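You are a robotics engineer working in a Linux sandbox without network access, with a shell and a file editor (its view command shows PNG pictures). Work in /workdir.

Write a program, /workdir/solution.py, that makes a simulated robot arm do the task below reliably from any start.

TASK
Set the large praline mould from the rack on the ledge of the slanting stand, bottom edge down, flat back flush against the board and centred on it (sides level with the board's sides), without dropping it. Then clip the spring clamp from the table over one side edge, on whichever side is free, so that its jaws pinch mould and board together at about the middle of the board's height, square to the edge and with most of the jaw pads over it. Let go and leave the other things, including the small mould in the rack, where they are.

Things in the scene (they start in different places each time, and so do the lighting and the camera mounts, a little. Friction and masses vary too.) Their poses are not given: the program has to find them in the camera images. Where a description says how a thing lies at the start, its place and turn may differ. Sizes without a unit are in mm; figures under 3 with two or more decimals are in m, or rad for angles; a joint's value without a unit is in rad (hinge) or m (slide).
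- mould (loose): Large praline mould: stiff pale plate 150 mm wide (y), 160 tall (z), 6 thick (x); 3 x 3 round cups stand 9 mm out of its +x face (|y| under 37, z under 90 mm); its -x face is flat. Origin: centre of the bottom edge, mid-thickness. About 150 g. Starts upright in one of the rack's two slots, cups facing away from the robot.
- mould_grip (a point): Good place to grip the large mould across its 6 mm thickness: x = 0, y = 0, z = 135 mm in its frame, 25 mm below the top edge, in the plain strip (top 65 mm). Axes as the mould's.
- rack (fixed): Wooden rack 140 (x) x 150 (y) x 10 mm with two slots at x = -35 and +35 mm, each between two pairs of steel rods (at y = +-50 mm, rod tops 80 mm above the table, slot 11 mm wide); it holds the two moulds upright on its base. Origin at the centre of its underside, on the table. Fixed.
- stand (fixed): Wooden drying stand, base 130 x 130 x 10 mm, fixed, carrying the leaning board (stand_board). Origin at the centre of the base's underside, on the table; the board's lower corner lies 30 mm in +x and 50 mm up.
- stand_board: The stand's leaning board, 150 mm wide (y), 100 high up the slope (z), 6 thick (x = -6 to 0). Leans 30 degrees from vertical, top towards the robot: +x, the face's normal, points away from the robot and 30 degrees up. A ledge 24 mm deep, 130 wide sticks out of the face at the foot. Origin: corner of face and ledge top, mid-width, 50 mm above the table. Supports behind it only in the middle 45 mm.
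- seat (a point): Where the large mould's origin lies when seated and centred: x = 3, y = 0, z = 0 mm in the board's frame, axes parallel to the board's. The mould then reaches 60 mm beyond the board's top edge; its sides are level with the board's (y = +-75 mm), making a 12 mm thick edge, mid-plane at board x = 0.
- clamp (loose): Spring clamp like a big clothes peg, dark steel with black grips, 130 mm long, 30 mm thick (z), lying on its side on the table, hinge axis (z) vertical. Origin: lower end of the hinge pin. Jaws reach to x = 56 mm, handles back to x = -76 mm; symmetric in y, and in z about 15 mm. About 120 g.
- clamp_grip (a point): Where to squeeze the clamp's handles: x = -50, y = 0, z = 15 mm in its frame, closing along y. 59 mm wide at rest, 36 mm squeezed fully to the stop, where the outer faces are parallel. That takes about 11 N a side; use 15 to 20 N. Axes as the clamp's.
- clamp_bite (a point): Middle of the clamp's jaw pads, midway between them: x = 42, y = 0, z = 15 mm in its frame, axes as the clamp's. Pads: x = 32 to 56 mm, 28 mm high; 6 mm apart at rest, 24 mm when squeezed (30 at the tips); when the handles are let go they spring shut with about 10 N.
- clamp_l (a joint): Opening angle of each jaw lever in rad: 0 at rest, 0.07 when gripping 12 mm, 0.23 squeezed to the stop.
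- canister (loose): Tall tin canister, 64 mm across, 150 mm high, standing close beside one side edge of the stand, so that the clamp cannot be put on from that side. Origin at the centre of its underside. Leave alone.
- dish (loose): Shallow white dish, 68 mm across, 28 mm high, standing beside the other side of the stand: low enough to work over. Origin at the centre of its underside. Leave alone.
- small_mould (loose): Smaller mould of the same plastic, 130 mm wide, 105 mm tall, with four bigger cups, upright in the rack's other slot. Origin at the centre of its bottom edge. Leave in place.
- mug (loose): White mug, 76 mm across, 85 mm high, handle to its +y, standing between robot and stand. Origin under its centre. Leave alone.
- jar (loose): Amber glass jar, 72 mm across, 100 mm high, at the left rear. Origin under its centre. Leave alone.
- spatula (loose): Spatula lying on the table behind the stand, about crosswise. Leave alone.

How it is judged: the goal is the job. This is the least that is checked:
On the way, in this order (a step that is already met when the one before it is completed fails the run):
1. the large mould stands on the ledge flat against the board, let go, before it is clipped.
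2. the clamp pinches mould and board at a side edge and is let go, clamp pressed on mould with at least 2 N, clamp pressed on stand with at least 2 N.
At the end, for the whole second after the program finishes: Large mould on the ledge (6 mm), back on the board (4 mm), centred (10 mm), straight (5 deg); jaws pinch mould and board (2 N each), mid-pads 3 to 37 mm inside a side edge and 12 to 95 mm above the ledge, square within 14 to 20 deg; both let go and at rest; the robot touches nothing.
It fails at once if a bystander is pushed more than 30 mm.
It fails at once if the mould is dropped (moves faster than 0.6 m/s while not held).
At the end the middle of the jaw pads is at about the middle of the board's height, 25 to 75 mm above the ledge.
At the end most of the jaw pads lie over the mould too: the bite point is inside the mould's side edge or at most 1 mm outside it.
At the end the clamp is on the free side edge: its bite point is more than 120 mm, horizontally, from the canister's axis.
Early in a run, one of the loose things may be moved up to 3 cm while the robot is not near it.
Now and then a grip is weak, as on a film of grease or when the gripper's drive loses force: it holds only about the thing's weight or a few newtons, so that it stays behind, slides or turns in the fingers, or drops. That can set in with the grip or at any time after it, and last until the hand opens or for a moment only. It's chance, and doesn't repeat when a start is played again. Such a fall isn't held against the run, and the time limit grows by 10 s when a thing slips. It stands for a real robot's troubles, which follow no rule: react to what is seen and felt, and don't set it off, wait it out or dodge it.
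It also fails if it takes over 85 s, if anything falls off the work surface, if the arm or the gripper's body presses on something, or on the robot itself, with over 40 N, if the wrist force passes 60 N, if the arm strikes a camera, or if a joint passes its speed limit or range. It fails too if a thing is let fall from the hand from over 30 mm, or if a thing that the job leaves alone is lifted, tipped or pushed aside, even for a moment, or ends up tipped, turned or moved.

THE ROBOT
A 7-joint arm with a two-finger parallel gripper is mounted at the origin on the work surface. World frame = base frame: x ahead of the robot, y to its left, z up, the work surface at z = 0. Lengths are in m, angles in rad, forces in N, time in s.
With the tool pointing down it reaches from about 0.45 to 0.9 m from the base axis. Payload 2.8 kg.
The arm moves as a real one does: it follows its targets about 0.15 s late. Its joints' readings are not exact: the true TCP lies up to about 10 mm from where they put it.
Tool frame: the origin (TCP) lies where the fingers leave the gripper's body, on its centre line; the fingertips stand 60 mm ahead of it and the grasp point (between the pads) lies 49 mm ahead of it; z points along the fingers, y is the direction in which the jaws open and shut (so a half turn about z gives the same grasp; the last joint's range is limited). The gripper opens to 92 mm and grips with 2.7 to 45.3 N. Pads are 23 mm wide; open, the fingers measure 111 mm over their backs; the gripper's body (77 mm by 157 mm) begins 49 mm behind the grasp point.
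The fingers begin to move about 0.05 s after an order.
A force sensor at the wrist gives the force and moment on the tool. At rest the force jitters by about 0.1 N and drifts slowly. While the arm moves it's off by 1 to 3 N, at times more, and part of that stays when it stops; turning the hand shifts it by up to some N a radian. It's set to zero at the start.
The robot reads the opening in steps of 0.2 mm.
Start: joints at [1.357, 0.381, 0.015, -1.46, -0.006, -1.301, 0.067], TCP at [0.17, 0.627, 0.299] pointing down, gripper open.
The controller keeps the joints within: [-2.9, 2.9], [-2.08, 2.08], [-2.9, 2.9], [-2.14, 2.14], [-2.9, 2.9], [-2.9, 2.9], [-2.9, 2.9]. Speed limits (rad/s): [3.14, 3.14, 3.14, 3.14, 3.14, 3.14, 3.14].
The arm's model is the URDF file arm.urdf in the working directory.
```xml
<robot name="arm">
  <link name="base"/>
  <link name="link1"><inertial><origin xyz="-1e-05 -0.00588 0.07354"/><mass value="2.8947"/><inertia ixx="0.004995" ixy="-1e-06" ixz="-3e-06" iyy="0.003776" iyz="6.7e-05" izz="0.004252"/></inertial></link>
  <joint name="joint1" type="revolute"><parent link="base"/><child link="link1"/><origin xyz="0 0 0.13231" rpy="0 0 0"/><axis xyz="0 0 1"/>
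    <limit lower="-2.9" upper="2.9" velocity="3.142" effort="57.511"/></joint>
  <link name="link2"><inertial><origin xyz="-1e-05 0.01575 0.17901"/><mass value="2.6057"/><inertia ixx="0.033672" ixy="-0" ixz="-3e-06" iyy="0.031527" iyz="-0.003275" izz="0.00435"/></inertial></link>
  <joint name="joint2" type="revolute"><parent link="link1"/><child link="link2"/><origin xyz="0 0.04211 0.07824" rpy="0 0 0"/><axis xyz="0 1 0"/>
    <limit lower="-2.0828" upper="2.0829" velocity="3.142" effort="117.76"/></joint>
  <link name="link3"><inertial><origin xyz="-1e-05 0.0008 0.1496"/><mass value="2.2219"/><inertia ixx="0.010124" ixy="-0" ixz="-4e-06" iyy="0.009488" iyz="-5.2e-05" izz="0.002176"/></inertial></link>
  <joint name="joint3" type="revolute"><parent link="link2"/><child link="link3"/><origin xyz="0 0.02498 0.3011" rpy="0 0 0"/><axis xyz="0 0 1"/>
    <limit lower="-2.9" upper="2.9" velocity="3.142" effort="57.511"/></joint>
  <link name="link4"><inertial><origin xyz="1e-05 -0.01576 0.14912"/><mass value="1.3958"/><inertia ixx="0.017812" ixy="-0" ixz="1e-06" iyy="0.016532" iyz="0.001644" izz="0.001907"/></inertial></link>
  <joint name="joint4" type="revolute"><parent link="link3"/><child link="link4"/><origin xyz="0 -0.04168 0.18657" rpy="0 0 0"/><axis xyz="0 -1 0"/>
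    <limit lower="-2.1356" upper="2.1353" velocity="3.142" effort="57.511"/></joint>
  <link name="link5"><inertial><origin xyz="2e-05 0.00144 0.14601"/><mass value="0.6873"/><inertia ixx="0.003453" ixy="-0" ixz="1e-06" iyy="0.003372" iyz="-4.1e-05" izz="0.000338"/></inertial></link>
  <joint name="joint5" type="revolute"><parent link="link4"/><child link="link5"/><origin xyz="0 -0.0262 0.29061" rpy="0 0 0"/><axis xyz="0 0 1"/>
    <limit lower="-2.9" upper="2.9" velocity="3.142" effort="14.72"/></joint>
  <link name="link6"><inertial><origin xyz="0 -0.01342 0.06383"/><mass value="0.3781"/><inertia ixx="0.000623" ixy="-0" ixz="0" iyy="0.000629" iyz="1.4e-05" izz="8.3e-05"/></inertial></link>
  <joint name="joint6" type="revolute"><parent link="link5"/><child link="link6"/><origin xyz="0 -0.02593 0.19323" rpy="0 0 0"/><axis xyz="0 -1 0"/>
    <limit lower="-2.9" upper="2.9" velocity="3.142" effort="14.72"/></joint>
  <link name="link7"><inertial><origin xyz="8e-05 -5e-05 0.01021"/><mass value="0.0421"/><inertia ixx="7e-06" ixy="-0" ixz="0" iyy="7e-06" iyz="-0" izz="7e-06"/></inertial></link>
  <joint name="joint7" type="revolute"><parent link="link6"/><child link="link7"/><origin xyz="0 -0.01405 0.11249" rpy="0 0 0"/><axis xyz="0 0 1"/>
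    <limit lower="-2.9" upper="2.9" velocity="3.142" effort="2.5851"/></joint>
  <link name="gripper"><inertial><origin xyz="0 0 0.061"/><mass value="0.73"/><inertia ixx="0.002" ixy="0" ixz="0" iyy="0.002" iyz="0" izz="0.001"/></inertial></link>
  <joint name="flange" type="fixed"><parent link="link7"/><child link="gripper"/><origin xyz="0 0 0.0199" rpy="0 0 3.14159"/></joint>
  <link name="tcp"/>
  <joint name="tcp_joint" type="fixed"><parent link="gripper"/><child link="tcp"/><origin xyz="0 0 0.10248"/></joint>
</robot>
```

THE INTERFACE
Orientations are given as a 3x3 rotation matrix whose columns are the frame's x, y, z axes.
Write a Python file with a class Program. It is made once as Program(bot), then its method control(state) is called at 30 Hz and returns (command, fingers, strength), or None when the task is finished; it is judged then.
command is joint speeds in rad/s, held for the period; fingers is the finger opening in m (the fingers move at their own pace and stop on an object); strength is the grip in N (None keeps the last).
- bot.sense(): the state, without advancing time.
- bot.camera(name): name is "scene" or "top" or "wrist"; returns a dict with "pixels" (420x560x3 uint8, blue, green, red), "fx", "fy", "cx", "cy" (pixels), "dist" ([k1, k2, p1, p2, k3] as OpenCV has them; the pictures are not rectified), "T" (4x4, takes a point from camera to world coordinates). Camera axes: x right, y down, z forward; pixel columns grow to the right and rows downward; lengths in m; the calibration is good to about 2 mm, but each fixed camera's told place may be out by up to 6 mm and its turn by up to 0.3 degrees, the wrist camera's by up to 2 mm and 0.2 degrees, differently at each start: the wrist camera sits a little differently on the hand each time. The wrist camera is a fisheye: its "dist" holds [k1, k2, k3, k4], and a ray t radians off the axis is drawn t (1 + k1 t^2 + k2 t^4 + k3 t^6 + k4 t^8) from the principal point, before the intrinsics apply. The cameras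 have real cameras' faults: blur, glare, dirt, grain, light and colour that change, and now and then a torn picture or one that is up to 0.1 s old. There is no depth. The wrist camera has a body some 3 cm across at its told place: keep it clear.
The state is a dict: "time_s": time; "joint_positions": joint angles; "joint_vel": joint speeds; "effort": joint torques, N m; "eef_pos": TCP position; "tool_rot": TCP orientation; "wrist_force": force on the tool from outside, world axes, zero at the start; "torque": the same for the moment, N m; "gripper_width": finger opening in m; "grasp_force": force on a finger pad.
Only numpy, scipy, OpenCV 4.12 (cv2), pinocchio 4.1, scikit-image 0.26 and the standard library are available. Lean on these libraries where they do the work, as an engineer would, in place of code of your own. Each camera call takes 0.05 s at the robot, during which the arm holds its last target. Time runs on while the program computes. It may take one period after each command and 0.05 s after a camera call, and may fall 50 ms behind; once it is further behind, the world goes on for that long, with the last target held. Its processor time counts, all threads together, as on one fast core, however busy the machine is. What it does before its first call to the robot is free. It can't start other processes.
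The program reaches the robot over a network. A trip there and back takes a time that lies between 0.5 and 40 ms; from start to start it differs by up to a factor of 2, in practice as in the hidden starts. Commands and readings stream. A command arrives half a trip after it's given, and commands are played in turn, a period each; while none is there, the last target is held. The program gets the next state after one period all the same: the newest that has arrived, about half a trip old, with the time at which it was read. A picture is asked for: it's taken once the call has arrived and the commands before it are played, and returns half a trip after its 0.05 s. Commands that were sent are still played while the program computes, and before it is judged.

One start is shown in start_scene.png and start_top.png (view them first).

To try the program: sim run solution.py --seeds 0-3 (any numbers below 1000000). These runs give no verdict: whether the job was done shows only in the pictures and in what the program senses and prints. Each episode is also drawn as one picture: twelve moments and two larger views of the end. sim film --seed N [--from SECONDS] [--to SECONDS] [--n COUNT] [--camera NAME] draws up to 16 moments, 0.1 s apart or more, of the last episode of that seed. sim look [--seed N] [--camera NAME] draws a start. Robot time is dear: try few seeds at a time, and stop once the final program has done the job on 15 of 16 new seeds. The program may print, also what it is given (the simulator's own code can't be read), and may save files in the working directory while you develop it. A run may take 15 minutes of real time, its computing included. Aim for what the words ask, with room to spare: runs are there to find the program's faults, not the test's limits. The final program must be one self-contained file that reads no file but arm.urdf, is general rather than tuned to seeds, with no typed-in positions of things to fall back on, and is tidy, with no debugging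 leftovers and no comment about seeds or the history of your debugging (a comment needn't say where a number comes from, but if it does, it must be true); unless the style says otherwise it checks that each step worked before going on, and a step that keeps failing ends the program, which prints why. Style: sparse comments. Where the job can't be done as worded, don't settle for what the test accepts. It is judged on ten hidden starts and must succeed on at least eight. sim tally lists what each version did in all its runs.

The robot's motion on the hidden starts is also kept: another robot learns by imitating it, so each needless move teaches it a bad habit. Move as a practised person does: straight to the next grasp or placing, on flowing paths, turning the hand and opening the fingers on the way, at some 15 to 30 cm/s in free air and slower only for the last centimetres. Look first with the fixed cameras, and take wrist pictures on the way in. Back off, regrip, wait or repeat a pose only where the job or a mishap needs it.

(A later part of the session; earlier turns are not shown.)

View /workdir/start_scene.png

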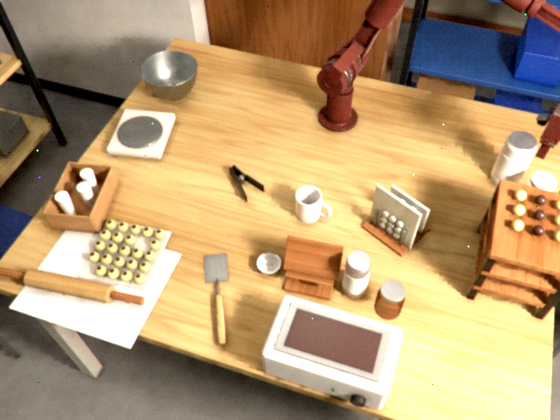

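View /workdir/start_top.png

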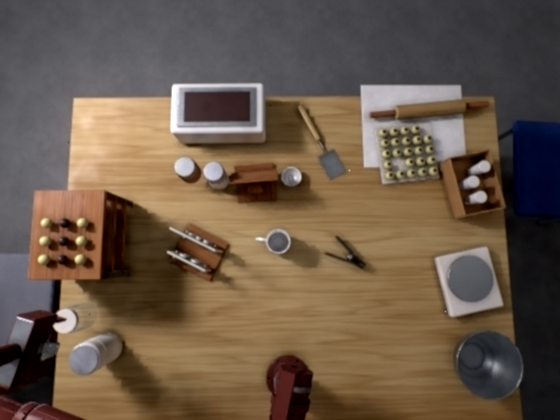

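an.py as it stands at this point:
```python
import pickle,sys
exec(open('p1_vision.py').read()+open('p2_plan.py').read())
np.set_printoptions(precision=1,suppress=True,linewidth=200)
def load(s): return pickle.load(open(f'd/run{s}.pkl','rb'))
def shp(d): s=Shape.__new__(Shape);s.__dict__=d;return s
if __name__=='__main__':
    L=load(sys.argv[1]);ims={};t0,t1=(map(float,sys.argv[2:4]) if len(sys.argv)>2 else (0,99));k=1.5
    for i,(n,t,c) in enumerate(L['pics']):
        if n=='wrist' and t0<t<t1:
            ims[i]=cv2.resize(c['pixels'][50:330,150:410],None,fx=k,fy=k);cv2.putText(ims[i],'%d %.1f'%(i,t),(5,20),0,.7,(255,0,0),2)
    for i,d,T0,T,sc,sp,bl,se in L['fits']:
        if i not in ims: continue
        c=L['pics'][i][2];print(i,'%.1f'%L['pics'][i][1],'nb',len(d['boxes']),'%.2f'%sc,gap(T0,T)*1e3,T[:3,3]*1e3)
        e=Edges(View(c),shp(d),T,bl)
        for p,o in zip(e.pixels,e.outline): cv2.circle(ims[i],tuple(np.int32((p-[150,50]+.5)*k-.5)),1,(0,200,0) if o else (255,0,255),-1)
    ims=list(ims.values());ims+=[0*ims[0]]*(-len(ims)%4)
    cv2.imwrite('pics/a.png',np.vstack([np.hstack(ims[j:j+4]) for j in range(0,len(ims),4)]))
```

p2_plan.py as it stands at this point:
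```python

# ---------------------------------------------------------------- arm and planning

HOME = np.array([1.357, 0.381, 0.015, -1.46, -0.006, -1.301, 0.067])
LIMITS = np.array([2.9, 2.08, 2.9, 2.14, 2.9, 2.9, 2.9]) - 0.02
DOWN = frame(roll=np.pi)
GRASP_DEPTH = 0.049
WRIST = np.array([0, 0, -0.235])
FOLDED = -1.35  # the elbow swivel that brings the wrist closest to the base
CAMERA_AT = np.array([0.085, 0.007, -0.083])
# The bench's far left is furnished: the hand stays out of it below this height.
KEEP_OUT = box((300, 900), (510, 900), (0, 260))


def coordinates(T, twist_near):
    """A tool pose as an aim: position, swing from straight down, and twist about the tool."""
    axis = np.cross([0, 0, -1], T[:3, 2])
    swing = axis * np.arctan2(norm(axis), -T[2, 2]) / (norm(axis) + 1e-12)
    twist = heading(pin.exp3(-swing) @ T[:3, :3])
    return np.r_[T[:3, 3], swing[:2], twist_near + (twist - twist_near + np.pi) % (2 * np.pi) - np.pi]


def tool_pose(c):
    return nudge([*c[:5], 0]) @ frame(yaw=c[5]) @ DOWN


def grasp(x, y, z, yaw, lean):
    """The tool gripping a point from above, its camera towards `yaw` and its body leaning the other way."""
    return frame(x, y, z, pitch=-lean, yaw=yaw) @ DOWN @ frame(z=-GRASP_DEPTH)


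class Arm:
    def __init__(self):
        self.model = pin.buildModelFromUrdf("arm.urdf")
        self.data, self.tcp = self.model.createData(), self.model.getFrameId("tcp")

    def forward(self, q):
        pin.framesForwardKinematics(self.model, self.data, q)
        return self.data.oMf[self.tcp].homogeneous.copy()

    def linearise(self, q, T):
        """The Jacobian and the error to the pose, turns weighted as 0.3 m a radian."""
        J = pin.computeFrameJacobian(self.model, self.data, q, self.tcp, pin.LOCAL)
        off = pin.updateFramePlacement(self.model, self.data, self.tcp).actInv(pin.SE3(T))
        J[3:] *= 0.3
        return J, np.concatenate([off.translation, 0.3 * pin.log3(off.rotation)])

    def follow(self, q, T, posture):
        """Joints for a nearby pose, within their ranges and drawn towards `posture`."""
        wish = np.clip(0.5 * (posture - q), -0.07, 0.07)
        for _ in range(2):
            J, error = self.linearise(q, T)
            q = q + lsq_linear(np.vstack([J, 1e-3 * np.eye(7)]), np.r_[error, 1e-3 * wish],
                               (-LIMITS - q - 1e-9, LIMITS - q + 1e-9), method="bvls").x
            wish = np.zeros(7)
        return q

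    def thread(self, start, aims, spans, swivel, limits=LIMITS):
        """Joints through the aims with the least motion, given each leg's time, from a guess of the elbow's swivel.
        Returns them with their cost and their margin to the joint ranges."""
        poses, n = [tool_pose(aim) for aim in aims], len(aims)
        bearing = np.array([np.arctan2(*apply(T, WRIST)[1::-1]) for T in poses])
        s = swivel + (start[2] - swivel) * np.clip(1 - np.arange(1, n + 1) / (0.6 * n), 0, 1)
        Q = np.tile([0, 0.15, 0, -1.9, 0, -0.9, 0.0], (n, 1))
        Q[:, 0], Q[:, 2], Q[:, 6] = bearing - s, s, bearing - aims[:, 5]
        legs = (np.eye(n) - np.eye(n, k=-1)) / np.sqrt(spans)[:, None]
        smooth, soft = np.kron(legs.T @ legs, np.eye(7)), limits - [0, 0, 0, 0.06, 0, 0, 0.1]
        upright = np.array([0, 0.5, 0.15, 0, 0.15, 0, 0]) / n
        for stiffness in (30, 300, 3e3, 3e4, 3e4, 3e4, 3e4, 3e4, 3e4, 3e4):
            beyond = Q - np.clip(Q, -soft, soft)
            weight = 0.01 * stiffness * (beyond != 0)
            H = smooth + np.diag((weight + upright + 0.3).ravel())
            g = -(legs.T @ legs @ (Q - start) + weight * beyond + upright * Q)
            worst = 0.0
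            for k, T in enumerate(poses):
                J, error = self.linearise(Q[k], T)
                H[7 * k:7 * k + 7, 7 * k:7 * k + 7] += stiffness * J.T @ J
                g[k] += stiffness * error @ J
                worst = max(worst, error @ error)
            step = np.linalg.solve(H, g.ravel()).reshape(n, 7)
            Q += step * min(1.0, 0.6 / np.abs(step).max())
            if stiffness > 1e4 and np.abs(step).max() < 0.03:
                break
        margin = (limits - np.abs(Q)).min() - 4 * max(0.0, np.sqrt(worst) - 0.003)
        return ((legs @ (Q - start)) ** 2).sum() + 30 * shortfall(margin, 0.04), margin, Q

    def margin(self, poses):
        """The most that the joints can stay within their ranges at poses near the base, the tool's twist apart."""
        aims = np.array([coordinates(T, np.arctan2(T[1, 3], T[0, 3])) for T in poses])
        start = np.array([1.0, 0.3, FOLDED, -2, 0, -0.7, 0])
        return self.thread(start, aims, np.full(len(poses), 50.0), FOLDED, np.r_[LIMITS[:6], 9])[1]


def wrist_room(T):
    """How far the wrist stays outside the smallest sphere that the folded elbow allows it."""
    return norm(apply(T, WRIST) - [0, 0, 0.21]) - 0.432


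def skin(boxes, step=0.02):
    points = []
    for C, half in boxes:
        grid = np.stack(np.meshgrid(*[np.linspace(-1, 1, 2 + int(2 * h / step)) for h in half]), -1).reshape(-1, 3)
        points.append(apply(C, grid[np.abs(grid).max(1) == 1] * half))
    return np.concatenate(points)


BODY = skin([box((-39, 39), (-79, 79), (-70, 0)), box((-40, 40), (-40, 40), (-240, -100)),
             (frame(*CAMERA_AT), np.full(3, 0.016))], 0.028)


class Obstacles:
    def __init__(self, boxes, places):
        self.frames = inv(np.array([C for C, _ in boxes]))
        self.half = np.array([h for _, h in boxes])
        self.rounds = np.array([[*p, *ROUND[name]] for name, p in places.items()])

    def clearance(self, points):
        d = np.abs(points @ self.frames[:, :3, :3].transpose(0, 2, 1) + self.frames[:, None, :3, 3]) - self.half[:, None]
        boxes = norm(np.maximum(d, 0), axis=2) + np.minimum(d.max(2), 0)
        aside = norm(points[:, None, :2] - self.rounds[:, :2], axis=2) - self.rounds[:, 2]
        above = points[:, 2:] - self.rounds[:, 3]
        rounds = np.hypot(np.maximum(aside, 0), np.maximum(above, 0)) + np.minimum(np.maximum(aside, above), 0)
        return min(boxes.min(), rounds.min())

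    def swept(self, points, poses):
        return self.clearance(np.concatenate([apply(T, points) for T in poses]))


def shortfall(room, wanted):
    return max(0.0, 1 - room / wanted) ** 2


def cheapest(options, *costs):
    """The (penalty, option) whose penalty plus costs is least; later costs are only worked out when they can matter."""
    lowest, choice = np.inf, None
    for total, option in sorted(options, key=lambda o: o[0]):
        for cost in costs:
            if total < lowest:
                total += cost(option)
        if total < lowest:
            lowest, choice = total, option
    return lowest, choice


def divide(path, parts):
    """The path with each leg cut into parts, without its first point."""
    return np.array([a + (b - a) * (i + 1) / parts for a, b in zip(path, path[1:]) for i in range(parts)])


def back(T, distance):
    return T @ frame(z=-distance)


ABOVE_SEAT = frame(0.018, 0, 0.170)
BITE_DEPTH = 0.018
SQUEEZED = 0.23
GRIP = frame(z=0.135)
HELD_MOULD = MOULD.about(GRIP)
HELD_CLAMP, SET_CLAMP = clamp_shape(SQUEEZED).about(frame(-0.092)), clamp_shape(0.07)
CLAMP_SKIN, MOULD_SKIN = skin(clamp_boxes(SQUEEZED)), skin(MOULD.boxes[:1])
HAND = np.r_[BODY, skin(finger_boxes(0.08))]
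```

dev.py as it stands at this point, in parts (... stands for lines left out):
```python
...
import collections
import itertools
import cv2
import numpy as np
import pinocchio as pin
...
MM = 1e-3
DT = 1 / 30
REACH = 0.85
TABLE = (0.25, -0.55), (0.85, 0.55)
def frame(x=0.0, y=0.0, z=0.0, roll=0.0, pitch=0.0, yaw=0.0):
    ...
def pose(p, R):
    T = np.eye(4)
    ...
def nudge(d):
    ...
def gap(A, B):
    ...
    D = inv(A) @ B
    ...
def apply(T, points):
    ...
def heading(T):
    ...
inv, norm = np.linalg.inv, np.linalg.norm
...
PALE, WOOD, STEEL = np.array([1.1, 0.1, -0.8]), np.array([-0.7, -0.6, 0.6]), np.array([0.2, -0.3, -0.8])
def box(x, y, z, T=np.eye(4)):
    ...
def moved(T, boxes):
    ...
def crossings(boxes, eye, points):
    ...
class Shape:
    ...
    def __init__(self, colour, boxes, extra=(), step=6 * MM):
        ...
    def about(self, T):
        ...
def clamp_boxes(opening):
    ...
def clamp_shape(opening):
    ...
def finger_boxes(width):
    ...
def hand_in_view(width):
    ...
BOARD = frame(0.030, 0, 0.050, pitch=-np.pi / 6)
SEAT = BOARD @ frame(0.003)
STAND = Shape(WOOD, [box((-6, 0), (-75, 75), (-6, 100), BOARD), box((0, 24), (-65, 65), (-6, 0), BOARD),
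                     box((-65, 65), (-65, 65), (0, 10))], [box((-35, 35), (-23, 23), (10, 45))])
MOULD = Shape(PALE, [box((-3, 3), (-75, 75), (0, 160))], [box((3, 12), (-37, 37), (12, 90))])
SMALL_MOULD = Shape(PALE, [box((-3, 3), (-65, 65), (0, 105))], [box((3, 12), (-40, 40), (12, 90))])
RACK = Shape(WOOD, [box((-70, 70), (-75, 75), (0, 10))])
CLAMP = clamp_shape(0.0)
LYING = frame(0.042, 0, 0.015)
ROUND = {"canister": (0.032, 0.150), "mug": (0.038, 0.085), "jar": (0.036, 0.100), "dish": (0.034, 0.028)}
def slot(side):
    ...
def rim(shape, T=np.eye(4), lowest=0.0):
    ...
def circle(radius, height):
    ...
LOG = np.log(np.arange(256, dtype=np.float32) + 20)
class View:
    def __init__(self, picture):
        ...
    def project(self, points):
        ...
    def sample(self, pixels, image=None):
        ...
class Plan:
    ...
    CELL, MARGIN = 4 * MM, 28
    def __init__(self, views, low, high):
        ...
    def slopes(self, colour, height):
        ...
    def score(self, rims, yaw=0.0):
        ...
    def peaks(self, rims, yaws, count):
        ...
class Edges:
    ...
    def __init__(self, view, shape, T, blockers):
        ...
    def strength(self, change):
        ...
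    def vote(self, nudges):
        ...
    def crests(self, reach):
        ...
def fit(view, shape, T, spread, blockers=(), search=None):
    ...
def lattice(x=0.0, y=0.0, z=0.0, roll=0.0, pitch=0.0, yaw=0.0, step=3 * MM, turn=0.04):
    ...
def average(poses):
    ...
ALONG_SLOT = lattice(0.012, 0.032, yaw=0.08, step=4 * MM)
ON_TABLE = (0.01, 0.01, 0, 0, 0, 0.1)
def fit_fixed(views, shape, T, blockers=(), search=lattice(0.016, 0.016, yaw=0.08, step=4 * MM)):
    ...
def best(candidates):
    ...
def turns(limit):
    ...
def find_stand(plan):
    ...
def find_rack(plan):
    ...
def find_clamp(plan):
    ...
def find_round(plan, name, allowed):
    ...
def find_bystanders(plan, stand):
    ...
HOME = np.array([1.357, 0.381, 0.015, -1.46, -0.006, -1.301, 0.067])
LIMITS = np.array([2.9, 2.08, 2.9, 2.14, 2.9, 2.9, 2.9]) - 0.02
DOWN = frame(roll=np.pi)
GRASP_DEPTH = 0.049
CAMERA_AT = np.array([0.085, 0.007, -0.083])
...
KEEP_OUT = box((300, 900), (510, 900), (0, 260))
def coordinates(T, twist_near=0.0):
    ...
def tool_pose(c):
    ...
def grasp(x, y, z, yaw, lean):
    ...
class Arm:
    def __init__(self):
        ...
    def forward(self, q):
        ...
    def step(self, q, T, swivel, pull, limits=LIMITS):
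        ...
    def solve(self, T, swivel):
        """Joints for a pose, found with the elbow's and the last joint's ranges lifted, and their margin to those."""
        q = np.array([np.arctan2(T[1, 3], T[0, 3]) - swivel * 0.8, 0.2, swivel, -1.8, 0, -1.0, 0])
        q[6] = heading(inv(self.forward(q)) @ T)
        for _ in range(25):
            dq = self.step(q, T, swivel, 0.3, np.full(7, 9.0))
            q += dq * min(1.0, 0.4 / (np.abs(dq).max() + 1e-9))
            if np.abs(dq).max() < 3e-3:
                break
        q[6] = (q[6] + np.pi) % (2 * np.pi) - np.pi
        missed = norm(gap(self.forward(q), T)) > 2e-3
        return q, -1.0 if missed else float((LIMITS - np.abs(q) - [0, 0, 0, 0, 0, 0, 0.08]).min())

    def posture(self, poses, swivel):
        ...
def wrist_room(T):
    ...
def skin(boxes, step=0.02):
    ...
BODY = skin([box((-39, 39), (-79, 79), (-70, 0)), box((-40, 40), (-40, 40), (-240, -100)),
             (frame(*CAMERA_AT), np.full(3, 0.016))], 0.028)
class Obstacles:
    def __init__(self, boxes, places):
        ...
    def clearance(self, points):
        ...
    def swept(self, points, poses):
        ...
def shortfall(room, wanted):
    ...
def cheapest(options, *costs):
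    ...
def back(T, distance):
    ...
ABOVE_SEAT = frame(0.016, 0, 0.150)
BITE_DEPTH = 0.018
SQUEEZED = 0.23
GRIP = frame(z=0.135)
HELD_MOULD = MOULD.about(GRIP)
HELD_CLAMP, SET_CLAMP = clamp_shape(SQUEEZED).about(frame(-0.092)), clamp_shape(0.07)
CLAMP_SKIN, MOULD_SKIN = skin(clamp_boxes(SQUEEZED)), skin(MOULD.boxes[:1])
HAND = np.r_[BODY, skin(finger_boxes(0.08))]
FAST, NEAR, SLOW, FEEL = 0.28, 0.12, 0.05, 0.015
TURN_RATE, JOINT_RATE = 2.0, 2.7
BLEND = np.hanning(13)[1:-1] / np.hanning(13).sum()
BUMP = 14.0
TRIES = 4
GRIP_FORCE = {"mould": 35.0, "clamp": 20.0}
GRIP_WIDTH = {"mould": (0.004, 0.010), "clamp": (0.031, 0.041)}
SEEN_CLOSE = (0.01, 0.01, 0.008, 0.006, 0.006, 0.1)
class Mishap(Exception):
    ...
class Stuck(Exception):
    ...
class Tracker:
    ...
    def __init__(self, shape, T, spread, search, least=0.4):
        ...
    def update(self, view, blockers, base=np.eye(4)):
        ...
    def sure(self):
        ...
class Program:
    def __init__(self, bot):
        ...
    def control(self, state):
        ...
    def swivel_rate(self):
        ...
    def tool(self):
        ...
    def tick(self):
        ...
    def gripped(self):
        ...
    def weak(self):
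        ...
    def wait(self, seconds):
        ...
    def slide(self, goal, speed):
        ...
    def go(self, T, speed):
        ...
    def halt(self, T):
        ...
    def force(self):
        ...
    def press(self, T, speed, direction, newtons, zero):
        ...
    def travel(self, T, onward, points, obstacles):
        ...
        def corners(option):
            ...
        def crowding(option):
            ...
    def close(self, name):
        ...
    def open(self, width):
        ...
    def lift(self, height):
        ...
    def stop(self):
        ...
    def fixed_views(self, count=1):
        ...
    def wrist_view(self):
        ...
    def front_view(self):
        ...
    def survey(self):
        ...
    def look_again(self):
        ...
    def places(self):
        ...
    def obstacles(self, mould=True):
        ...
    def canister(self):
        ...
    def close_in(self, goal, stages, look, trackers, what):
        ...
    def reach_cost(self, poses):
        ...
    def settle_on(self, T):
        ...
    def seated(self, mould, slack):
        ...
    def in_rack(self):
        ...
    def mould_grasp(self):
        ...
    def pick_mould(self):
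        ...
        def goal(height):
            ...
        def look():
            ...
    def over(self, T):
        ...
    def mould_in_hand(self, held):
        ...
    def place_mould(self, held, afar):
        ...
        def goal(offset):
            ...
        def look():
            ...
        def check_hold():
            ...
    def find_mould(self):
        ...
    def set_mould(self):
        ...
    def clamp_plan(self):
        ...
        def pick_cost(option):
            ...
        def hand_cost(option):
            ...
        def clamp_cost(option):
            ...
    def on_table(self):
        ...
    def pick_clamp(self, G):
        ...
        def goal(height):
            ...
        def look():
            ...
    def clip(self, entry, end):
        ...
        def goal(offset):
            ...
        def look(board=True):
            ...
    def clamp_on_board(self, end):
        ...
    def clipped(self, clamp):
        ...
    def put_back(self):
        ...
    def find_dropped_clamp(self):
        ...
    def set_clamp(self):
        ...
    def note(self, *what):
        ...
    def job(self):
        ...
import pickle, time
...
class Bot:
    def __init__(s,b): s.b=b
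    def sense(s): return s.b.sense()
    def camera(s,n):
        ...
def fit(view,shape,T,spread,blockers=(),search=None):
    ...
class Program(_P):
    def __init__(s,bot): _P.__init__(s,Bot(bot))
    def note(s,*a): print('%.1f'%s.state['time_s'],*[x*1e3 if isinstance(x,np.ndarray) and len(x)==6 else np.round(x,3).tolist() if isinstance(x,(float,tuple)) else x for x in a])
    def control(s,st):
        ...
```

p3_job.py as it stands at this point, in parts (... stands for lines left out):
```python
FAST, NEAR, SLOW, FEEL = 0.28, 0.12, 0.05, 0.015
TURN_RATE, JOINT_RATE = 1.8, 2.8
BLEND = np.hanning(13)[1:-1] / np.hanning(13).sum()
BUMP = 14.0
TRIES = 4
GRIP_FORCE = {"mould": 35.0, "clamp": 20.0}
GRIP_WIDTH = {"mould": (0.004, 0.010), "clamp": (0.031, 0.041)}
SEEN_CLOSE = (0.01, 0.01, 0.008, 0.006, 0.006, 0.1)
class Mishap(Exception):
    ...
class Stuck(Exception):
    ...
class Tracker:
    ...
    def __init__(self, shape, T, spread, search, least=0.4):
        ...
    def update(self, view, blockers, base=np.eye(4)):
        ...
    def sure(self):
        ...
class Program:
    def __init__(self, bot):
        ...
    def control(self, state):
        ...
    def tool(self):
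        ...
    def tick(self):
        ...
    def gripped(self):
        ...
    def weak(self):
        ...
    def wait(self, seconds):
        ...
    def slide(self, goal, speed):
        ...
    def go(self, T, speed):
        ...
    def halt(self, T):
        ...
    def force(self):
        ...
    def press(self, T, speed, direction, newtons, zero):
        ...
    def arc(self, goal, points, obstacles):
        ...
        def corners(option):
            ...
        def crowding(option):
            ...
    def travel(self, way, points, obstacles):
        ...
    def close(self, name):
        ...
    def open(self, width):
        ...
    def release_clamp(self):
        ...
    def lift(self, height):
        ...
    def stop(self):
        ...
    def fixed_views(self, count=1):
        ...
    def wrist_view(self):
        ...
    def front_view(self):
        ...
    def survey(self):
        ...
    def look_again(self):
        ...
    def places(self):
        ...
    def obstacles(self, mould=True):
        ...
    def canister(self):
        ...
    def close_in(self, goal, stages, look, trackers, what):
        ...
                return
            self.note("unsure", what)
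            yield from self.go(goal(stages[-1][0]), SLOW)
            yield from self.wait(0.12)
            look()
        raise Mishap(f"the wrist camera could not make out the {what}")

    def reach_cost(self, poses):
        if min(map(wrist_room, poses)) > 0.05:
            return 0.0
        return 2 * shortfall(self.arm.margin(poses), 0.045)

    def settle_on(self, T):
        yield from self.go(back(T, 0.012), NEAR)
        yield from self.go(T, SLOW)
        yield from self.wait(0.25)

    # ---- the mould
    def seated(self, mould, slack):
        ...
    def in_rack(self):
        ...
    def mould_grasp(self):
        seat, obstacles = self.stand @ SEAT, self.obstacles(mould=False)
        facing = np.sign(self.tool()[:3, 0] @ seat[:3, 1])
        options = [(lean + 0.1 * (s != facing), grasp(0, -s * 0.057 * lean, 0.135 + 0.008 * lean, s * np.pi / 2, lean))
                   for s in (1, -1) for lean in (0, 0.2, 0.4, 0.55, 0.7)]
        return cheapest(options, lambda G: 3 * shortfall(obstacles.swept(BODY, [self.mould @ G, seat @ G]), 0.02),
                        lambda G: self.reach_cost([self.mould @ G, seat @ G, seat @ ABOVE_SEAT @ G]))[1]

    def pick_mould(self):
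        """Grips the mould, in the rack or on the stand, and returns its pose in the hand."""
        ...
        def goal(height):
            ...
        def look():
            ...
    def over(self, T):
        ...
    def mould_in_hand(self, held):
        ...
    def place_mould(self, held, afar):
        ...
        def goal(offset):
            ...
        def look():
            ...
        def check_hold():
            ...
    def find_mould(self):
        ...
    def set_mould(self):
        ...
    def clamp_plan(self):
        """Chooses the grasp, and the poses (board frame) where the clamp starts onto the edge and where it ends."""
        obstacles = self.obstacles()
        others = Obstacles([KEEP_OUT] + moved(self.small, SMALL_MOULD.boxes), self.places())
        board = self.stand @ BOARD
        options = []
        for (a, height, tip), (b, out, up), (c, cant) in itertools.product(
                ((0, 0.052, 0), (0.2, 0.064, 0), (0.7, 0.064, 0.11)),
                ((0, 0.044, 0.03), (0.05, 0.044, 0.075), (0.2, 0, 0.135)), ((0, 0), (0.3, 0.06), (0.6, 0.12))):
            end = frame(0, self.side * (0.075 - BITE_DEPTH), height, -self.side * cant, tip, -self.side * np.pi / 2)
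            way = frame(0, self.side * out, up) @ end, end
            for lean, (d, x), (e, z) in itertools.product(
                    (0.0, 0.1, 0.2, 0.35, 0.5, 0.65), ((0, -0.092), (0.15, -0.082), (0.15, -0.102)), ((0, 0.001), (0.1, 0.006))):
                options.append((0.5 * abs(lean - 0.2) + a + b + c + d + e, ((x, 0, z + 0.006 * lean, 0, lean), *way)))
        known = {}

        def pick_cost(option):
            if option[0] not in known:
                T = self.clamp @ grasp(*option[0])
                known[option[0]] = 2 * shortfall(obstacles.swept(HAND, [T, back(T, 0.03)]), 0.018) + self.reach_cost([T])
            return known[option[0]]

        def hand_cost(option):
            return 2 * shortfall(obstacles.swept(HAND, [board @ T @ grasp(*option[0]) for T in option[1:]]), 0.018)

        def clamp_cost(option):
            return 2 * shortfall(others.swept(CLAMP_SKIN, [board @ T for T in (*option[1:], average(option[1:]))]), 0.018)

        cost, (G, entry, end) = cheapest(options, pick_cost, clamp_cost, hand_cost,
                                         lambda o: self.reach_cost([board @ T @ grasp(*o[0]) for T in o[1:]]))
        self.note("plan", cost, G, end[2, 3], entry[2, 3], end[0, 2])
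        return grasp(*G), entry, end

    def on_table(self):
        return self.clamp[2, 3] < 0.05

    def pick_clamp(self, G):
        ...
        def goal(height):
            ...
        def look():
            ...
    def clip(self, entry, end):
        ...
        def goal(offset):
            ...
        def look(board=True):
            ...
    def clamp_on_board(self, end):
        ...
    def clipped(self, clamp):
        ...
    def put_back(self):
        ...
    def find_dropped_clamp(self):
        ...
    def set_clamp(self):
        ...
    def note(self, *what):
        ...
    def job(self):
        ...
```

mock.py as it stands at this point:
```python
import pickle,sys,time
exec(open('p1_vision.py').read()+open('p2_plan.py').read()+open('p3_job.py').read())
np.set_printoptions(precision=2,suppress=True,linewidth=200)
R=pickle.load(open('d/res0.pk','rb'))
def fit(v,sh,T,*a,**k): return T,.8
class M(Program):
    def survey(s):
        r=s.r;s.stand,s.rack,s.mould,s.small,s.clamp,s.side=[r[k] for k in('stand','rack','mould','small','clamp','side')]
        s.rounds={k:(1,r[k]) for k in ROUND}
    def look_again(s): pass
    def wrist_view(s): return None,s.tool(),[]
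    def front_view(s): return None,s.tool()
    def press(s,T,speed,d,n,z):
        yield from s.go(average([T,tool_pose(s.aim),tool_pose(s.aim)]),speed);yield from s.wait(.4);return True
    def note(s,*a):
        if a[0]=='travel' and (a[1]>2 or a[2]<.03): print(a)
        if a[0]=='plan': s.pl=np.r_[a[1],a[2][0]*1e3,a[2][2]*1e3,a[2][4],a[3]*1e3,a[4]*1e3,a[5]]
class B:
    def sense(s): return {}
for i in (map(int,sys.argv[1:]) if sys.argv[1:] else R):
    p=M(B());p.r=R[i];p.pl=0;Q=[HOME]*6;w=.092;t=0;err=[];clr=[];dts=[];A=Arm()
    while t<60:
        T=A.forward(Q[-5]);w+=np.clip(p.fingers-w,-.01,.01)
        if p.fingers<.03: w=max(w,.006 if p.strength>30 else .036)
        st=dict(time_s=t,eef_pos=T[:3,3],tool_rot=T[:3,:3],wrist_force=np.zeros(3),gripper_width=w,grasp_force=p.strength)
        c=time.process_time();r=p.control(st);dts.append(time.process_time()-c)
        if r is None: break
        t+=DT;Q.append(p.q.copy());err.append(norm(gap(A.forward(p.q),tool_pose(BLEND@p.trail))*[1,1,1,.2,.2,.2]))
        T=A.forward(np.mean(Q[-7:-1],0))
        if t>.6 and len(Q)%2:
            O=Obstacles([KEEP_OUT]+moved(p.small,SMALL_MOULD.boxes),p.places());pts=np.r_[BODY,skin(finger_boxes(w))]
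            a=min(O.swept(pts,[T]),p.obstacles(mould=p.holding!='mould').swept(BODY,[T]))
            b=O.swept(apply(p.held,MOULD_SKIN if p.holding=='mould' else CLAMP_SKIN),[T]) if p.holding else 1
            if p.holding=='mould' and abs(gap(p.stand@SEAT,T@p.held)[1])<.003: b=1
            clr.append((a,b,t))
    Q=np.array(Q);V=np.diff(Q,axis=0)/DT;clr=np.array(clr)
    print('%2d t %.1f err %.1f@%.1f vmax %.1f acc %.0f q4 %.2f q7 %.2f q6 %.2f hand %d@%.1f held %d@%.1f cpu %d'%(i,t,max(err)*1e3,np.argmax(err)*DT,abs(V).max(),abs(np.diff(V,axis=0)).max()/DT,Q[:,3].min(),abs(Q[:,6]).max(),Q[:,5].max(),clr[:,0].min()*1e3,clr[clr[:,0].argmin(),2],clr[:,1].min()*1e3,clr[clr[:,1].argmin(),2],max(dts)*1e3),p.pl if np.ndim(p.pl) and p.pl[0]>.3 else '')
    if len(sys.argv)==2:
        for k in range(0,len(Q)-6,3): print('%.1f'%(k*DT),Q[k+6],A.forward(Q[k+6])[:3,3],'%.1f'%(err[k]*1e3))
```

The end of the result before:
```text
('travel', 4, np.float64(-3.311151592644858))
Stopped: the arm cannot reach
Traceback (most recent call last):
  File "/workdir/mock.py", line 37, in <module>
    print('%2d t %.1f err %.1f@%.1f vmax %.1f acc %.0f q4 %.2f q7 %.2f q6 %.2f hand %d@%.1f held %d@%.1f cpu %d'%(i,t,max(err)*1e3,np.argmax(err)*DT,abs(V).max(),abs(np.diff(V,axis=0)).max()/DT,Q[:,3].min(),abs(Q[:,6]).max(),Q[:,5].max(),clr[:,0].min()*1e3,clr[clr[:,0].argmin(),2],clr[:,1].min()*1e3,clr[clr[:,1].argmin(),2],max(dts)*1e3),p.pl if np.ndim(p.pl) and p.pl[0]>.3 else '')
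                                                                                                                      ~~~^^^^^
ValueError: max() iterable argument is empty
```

```bash
cd /workdir; export OMP_NUM_THREADS=1; python3 - <<'E'
exec(open('p1_vision.py').read()+open('p2_plan.py').read())
np.set_printoptions(precision=3,suppress=True,linewidth=200)
A=Arm();T=A.forward(HOME);print(A.linearise(HOME,T@frame(.01,yaw=.1))[1]);J=A.linearise(HOME,T)[0];print(J)
a=coordinates(T,0);print(a,A.thread(HOME,np.array([a,a+[.1,-.1,0,0,0,0]]),np.ones(2),0))
print(A.linearise(HOME+.1,T)[0])
E
```

```text
[ 0.01  0.   -0.    0.    0.    0.03]
[[ 0.     0.088  0.064  0.363 -0.026  0.234  0.   ]
 [-0.65  -0.005 -0.574 -0.021 -0.225 -0.016  0.   ]
 [-0.     0.649  0.037 -0.466  0.039 -0.     0.   ]
 [-0.    -0.015  0.111  0.02   0.288  0.02   0.   ]
 [ 0.    -0.3   -0.006  0.299 -0.019  0.299  0.   ]
 [-0.3   -0.    -0.279  0.002  0.08   0.     0.3  ]]
[ 0.171  0.627  0.299 -0.    -0.     1.306] (np.float64(1828.1062087923672), np.float64(-0.2714768623679984), array([[ 0.87 ,  0.163,  0.442, -1.838, -0.049, -1.066, -0.019],
       [-0.815,  1.109,  0.514, -0.396, -0.224, -1.564, -1.519]]))
[[-0.123  0.011 -0.048  0.397 -0.051  0.232  0.   ]
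 [-0.703  0.108 -0.599 -0.121 -0.214 -0.039  0.   ]
 [ 0.103  0.715  0.1   -0.448  0.037 -0.     0.   ]
 [ 0.022 -0.031  0.157  0.06   0.276  0.05   0.   ]
 [-0.047 -0.295 -0.054  0.293 -0.046  0.296  0.   ]
 [-0.295  0.045 -0.25  -0.026  0.108  0.     0.3  ]]
```

```bash
cd /workdir; export OMP_NUM_THREADS=1 OPENBLAS_NUM_THREADS=1
sed -i 's/^        off = pin.updateFramePlacement/        pin.forwardKinematics(self.model, self.data, q)\n&/' p2_plan.py; python3 mock.py | grep -v Done
```

```text
 0 t 17.1 err 0.0@5.9 vmax 1.7 acc 8 q4 -2.08 q7 2.21 q6 -0.44 hand 24@4.8 held 47@15.8 cpu 9 
 1 t 19.5 err 0.0@10.8 vmax 1.7 acc 8 q4 -2.05 q7 2.78 q6 -0.33 hand 23@5.2 held 47@18.1 cpu 42 
('travel', 4, np.float64(-0.0414915289898891))
Stopped: the arm cannot reach
 2 t 6.0 err 0.0@3.4 vmax 0.8 acc 4 q4 -2.01 q7 1.62 q6 -0.95 hand 16@5.2 held 61@6.0 cpu 16 
('travel', 4, np.float64(0.020381276644937163))
('travel', 2, np.float64(0.02594658134451544))
 3 t 18.7 err 0.0@10.1 vmax 2.3 acc 22 q4 -2.12 q7 2.68 q6 -0.43 hand 23@5.1 held 47@17.4 cpu 44 
 4 t 20.5 err 0.0@16.0 vmax 1.9 acc 9 q4 -2.07 q7 2.24 q6 -0.41 hand -1@13.0 held 5@18.9 cpu 71 [  3.31 -92.     6.6    0.1   52.   187.     0.  ]
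 5 t 18.8 err 0.0@6.5 vmax 1.7 acc 8 q4 -2.08 q7 2.37 q6 -0.42 hand 15@17.8 held 31@13.3 cpu 44 
('travel', 1, np.float64(0.02686883365856385))
 6 t 19.0 err 0.0@16.0 vmax 1.7 acc 10 q4 -2.10 q7 2.78 q6 -0.32 hand -3@13.8 held 16@16.6 cpu 41 [  3.18 -82.     6.     0.    52.    82.     0.  ]
 7 t 18.5 err 0.0@15.2 vmax 1.7 acc 8 q4 -2.07 q7 2.78 q6 -0.52 hand 18@17.6 held 26@17.1 cpu 40 
 8 t 16.1 err 0.0@5.4 vmax 0.9 acc 5 q4 -1.98 q7 2.57 q6 -0.46 hand 23@3.6 held 45@5.4 cpu 16 
('travel', 4, np.float64(0.012311870586759088))
('travel', 1, np.float64(0.025577153472215564))
 9 t 19.1 err 4.7@10.5 vmax 2.7 acc 126 q4 -2.12 q7 2.60 q6 -0.45 hand 13@17.2 held 47@17.8 cpu 45 [  0.33 -92.     6.     0.    52.    82.     0.  ]
('travel', 4, np.float64(0.020879016512089787))
10 t 16.9 err 0.0@13.8 vmax 1.3 acc 7 q4 -2.10 q7 2.23 q6 -0.37 hand 16@3.3 held 27@4.1 cpu 17 
('travel', 4, np.float64(0.016529999943081908))
('travel', 4, np.float64(0.0055898586878111445))
11 t 15.6 err 13.2@8.7 vmax 2.8 acc 168 q4 -2.12 q7 2.67 q6 -0.43 hand 23@3.0 held 46@4.4 cpu 19 
12 t 19.1 err 0.0@9.5 vmax 1.3 acc 5 q4 -2.08 q7 2.60 q6 -0.43 hand 24@4.8 held 47@17.7 cpu 44 
13 t 20.8 err 0.0@15.8 vmax 2.0 acc 10 q4 -2.08 q7 2.50 q6 -0.44 hand 23@5.5 held 47@19.4 cpu 43 
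14 t 17.9 err 0.0@5.3 vmax 1.2 acc 6 q4 -2.03 q7 2.46 q6 -0.42 hand 15@16.9 held 47@16.6 cpu 43 
15 t 16.7 err 0.0@5.4 vmax 0.8 acc 5 q4 -2.09 q7 2.48 q6 -0.45 hand 23@3.6 held 47@15.4 cpu 16 
('travel', 4, np.float64(0.01629770586537127))
('travel', 4, np.float64(0.00010971021371020129))
16 t 19.1 err 9.8@10.0 vmax 2.8 acc 168 q4 -2.12 q7 2.29 q6 -0.44 hand 5@17.5 held 49@17.7 cpu 504 [  1.18 -92.     1.     0.    52.    82.     0.12]
17 t 16.6 err 0.0@10.0 vmax 1.7 acc 10 q4 -2.05 q7 2.52 q6 -0.45 hand 23@3.8 held 47@15.2 cpu 15 
18 t 17.6 err 0.0@8.4 vmax 1.9 acc 9 q4 -2.08 q7 2.56 q6 -0.43 hand 24@3.4 held 46@4.8 cpu 44 
('travel', 4, np.float64(-0.08743864549692058))
Stopped: the arm cannot reach
19 t 4.0 err 0.0@1.4 vmax 0.8 acc 4 q4 -1.80 q7 0.92 q6 -1.03 hand 23@3.2 held 52@4.0 cpu 17 
20 t 19.0 err 0.0@10.0 vmax 1.4 acc 7 q4 -2.08 q7 2.44 q6 -0.45 hand 24@5.0 held 26@16.6 cpu 44 
21 t 15.5 err 0.0@8.6 vmax 1.9 acc 10 q4 -1.99 q7 2.41 q6 -0.40 hand 23@3.3 held 47@14.2 cpu 16 
22 t 15.8 err 0.0@8.6 vmax 1.1 acc 6 q4 -1.99 q7 2.13 q6 -0.37 hand 23@3.6 held 47@14.4 cpu 16 
23 t 20.5 err 0.0@12.0 vmax 2.0 acc 11 q4 -2.08 q7 2.50 q6 -0.50 hand 23@5.6 held 32@18.4 cpu 26 
24 t 21.2 err 0.0@11.1 vmax 1.9 acc 9 q4 -2.06 q7 2.63 q6 -0.44 hand 24@5.2 held 46@15.0 cpu 43 
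25 t 15.9 err 0.0@8.3 vmax 0.8 acc 5 q4 -2.07 q7 2.38 q6 -0.44 hand 23@3.3 held 47@14.6 cpu 15 
26 t 21.9 err 0.0@11.6 vmax 1.9 acc 10 q4 -2.02 q7 2.72 q6 -0.46 hand 24@5.4 held 47@20.5 cpu 43 
27 t 18.2 err 0.0@14.3 vmax 1.9 acc 7 q4 -2.08 q7 2.60 q6 -0.46 hand 23@3.6 held 47@16.8 cpu 44 
28 t 18.7 err 0.0@15.5 vmax 1.7 acc 11 q4 -2.07 q7 2.78 q6 -0.57 hand 23@4.9 held 14@17.3 cpu 117 [  0.85 -92.     2.2    0.2   64.    94.     0.  ]
('travel', 1, np.float64(0.025606470144472926))
29 t 16.2 err 0.0@8.8 vmax 2.1 acc 16 q4 -2.11 q7 2.70 q6 -0.44 hand 23@3.6 held 47@14.8 cpu 17 
30 t 18.9 err 0.0@5.7 vmax 1.6 acc 7 q4 -1.97 q7 2.14 q6 -0.34 hand 23@3.6 held 47@17.6 cpu 44 
31 t 16.8 err 0.0@13.5 vmax 1.9 acc 9 q4 -2.08 q7 2.49 q6 -0.44 hand 24@3.4 held 46@4.6 cpu 17 
('travel', 1, np.float64(0.02668770619325267))
32 t 19.4 err 0.0@9.1 vmax 2.0 acc 13 q4 -2.11 q7 2.77 q6 -0.44 hand 23@4.0 held 38@4.8 cpu 20 
('travel', 4, np.float64(-0.14967220956845823))
Stopped: the arm cannot reach
33 t 5.9 err 0.0@3.0 vmax 0.9 acc 4 q4 -1.91 q7 2.40 q6 -1.01 hand 23@5.1 held 61@5.8 cpu 22 
('travel', 4, np.float64(-0.09637357218946793))
Stopped: the arm cannot reach
34 t 4.2 err 0.0@1.6 vmax 0.4 acc 2 q4 -1.77 q7 0.53 q6 -1.04 hand 23@3.4 held 61@4.2 cpu 22 
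('travel', 1, np.float64(0.028118017123139535))
35 t 19.9 err 0.0@8.0 vmax 1.8 acc 9 q4 -2.10 q7 2.78 q6 -0.43 hand 18@18.9 held 47@18.5 cpu 31 
('travel', 1, np.float64(0.027724332460739465))
36 t 17.9 err 0.0@6.6 vmax 1.9 acc 8 q4 -2.10 q7 2.21 q6 -0.36 hand 23@5.3 held 36@6.6 cpu 11 
37 t 20.1 err 0.0@10.4 vmax 1.9 acc 9 q4 -2.04 q7 2.52 q6 -0.45 hand 23@5.1 held 30@14.7 cpu 46 
('travel', 4, np.float64(-0.13208665770947292))
Stopped: the arm cannot reach
38 t 6.1 err 0.0@2.1 vmax 0.8 acc 3 q4 -1.92 q7 2.24 q6 -1.04 hand 23@5.3 held 56@5.4 cpu 23 
39 t 18.1 err 0.0@15.0 vmax 1.7 acc 8 q4 -2.07 q7 2.23 q6 -0.37 hand 24@3.4 held 47@16.8 cpu 16 
40 t 19.0 err 0.0@5.1 vmax 1.4 acc 7 q4 -1.99 q7 2.58 q6 -0.49 hand 23@3.8 held 19@16.8 cpu 44 
('travel', 4, np.float64(-0.0006792147090114182))
('travel', 1, np.float64(0.02850890178985832))
41 t 15.9 err 16.3@8.6 vmax 2.8 acc 168 q4 -2.12 q7 1.94 q6 -0.36 hand 24@3.5 held 47@14.5 cpu 40
```

```bash
cd /workdir; export OMP_NUM_THREADS=1 OPENBLAS_NUM_THREADS=1
python3 - <<'E'
s=open('p2_plan.py').read()
a=s.index("    def margin(");b=s.index("def wrist_room");s=s[:a].rstrip()+"\n\n\n"+s[b:]
s=s.replace("swivel, limits=LIMITS):","swivel):").replace("limits - [0","LIMITS - [0").replace("(limits - np.abs","(LIMITS - np.abs")
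s=s.replace("0.01 * stiffness * (beyond","0.06 * stiffness * (beyond").replace("(30, 300, 3e3, 3e4, 3e4, 3e4, 3e4, 3e4, 3e4, 3e4)","[300, 3e3] + [3e4] * 14")
s=s.replace('''def divide(''','''def strain(poses):
    return 2 * shortfall(min(map(wrist_room, poses)), 0.04)


def divide(''')
open('p2_plan.py','w').write(s)
s=open('p3_job.py').read()
a=s.index("    def reach_cost");b=s.index("    def settle_on");s=s[:a]+s[b:]
s=s.replace("self.reach_cost(","strain(")
s=s.replace('''        cost, (G, entry, end) = cheapest(options, pick_cost, clamp_cost, hand_cost,
                                         lambda o: strain([board @ T @ grasp(*o[0]) for T in o[1:]]))
''','''        def reach_cost(option):
            return strain([board @ T @ grasp(*option[0]) for T in option[1:]])

        cost, (G, entry, end) = cheapest(options, pick_cost, reach_cost, clamp_cost, hand_cost)
''')
s=s.replace('''        return cheapest(options, lambda G: 3 *''','''        G = cheapest(options, lambda G: 3 *''').replace("seat @ ABOVE_SEAT @ G]))[1]\n","seat @ ABOVE_SEAT @ G]))[1]\n        self.note('mould grasp', G[:3, 2], wrist_room(seat @ G), wrist_room(seat @ ABOVE_SEAT @ G))\n        return G\n")
open('p3_job.py','w').write(s)
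E
sed -i "s/        if a\[0\]=='plan'/        if a[0]=='mould grasp' and a[2]<.04: print(a[1],np.array(a[2:])*1e3)\n&/" mock.py
python3 mock.py | grep -v Done | awk '{split($5,a,"@"); if ($2!="t"||a[1]>0.5||$9>15||$11<-2.10||NF>23) print}'
```

```text
('travel', 4, np.float64(-0.030092110188060198))
Stopped: the arm cannot reach
 2 t 13.3 err 0.1@7.3 vmax 2.2 acc 38 q4 -2.04 q7 2.88 q6 -0.86 hand 2@12.5 held 57@7.4 cpu 54 [  1.96 -92.     4.9    0.65  52.    82.     0.  ]
 4 t 20.6 err 0.0@16.0 vmax 1.9 acc 9 q4 -2.07 q7 2.25 q6 -0.41 hand -1@13.0 held 5@18.6 cpu 78 [  3.31 -92.     6.6    0.1   52.   187.     0.  ]
 6 t 19.0 err 0.0@16.0 vmax 1.7 acc 11 q4 -2.08 q7 2.78 q6 -0.36 hand -3@13.8 held 17@16.6 cpu 46 [  3.62 -82.     6.     0.    52.    82.     0.06]
 9 t 19.5 err 0.0@11.3 vmax 1.7 acc 7 q4 -2.06 q7 2.60 q6 -0.43 hand 8@5.6 held 47@18.2 cpu 47 [  0.33 -92.     6.     0.    52.    82.     0.  ]
[-0.   -0.2  -0.98] [24.64 64.55]
11 t 16.9 err 0.0@9.1 vmax 1.9 acc 19 q4 -2.08 q7 2.78 q6 -0.39 hand 14@16.0 held 46@5.0 cpu 35 [  1.39 -82.     6.     0.    52.    82.     0.06]
[ 0.    0.39 -0.92] [37.34 71.26]
16 t 19.5 err 0.0@10.4 vmax 1.1 acc 5 q4 -2.05 q7 2.56 q6 -0.49 hand 5@18.0 held 49@18.2 cpu 532 [  1.18 -92.     1.     0.    52.    82.     0.12]
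[ 0. -0. -1.] [31.41 68.71]
19 t 17.9 err 0.0@8.7 vmax 1.9 acc 8 q4 -2.06 q7 2.78 q6 -0.76 hand 7@2.9 held 46@5.3 cpu 50 [   1.37 -102.      4.9     0.65   52.     82.      0.12]
[ 0. -0. -1.] [39.72 77.43]
28 t 18.7 err 0.0@15.5 vmax 1.7 acc 11 q4 -2.07 q7 2.78 q6 -0.56 hand 23@4.9 held 14@17.3 cpu 133 [  0.85 -92.     2.2    0.2   64.    94.     0.  ]
[ 0.    0.39 -0.92] [34.68 67.73]
[-0.   -0.2  -0.98] [31.9  81.33]
('travel', 1, np.float64(0.025641185009716422))
33 t 17.7 err 0.0@10.4 vmax 2.1 acc 12 q4 -2.08 q7 2.86 q6 -0.67 hand 13@14.0 held 45@6.8 cpu 28 [  0.54 -82.     6.     0.    52.    82.     0.  ]
[ 0.    0.39 -0.92] [28.23 65.58]
[ 0.    0.39 -0.92] [39.37 70.54]
[-0.   -0.39 -0.92] [39.28 79.64]
```

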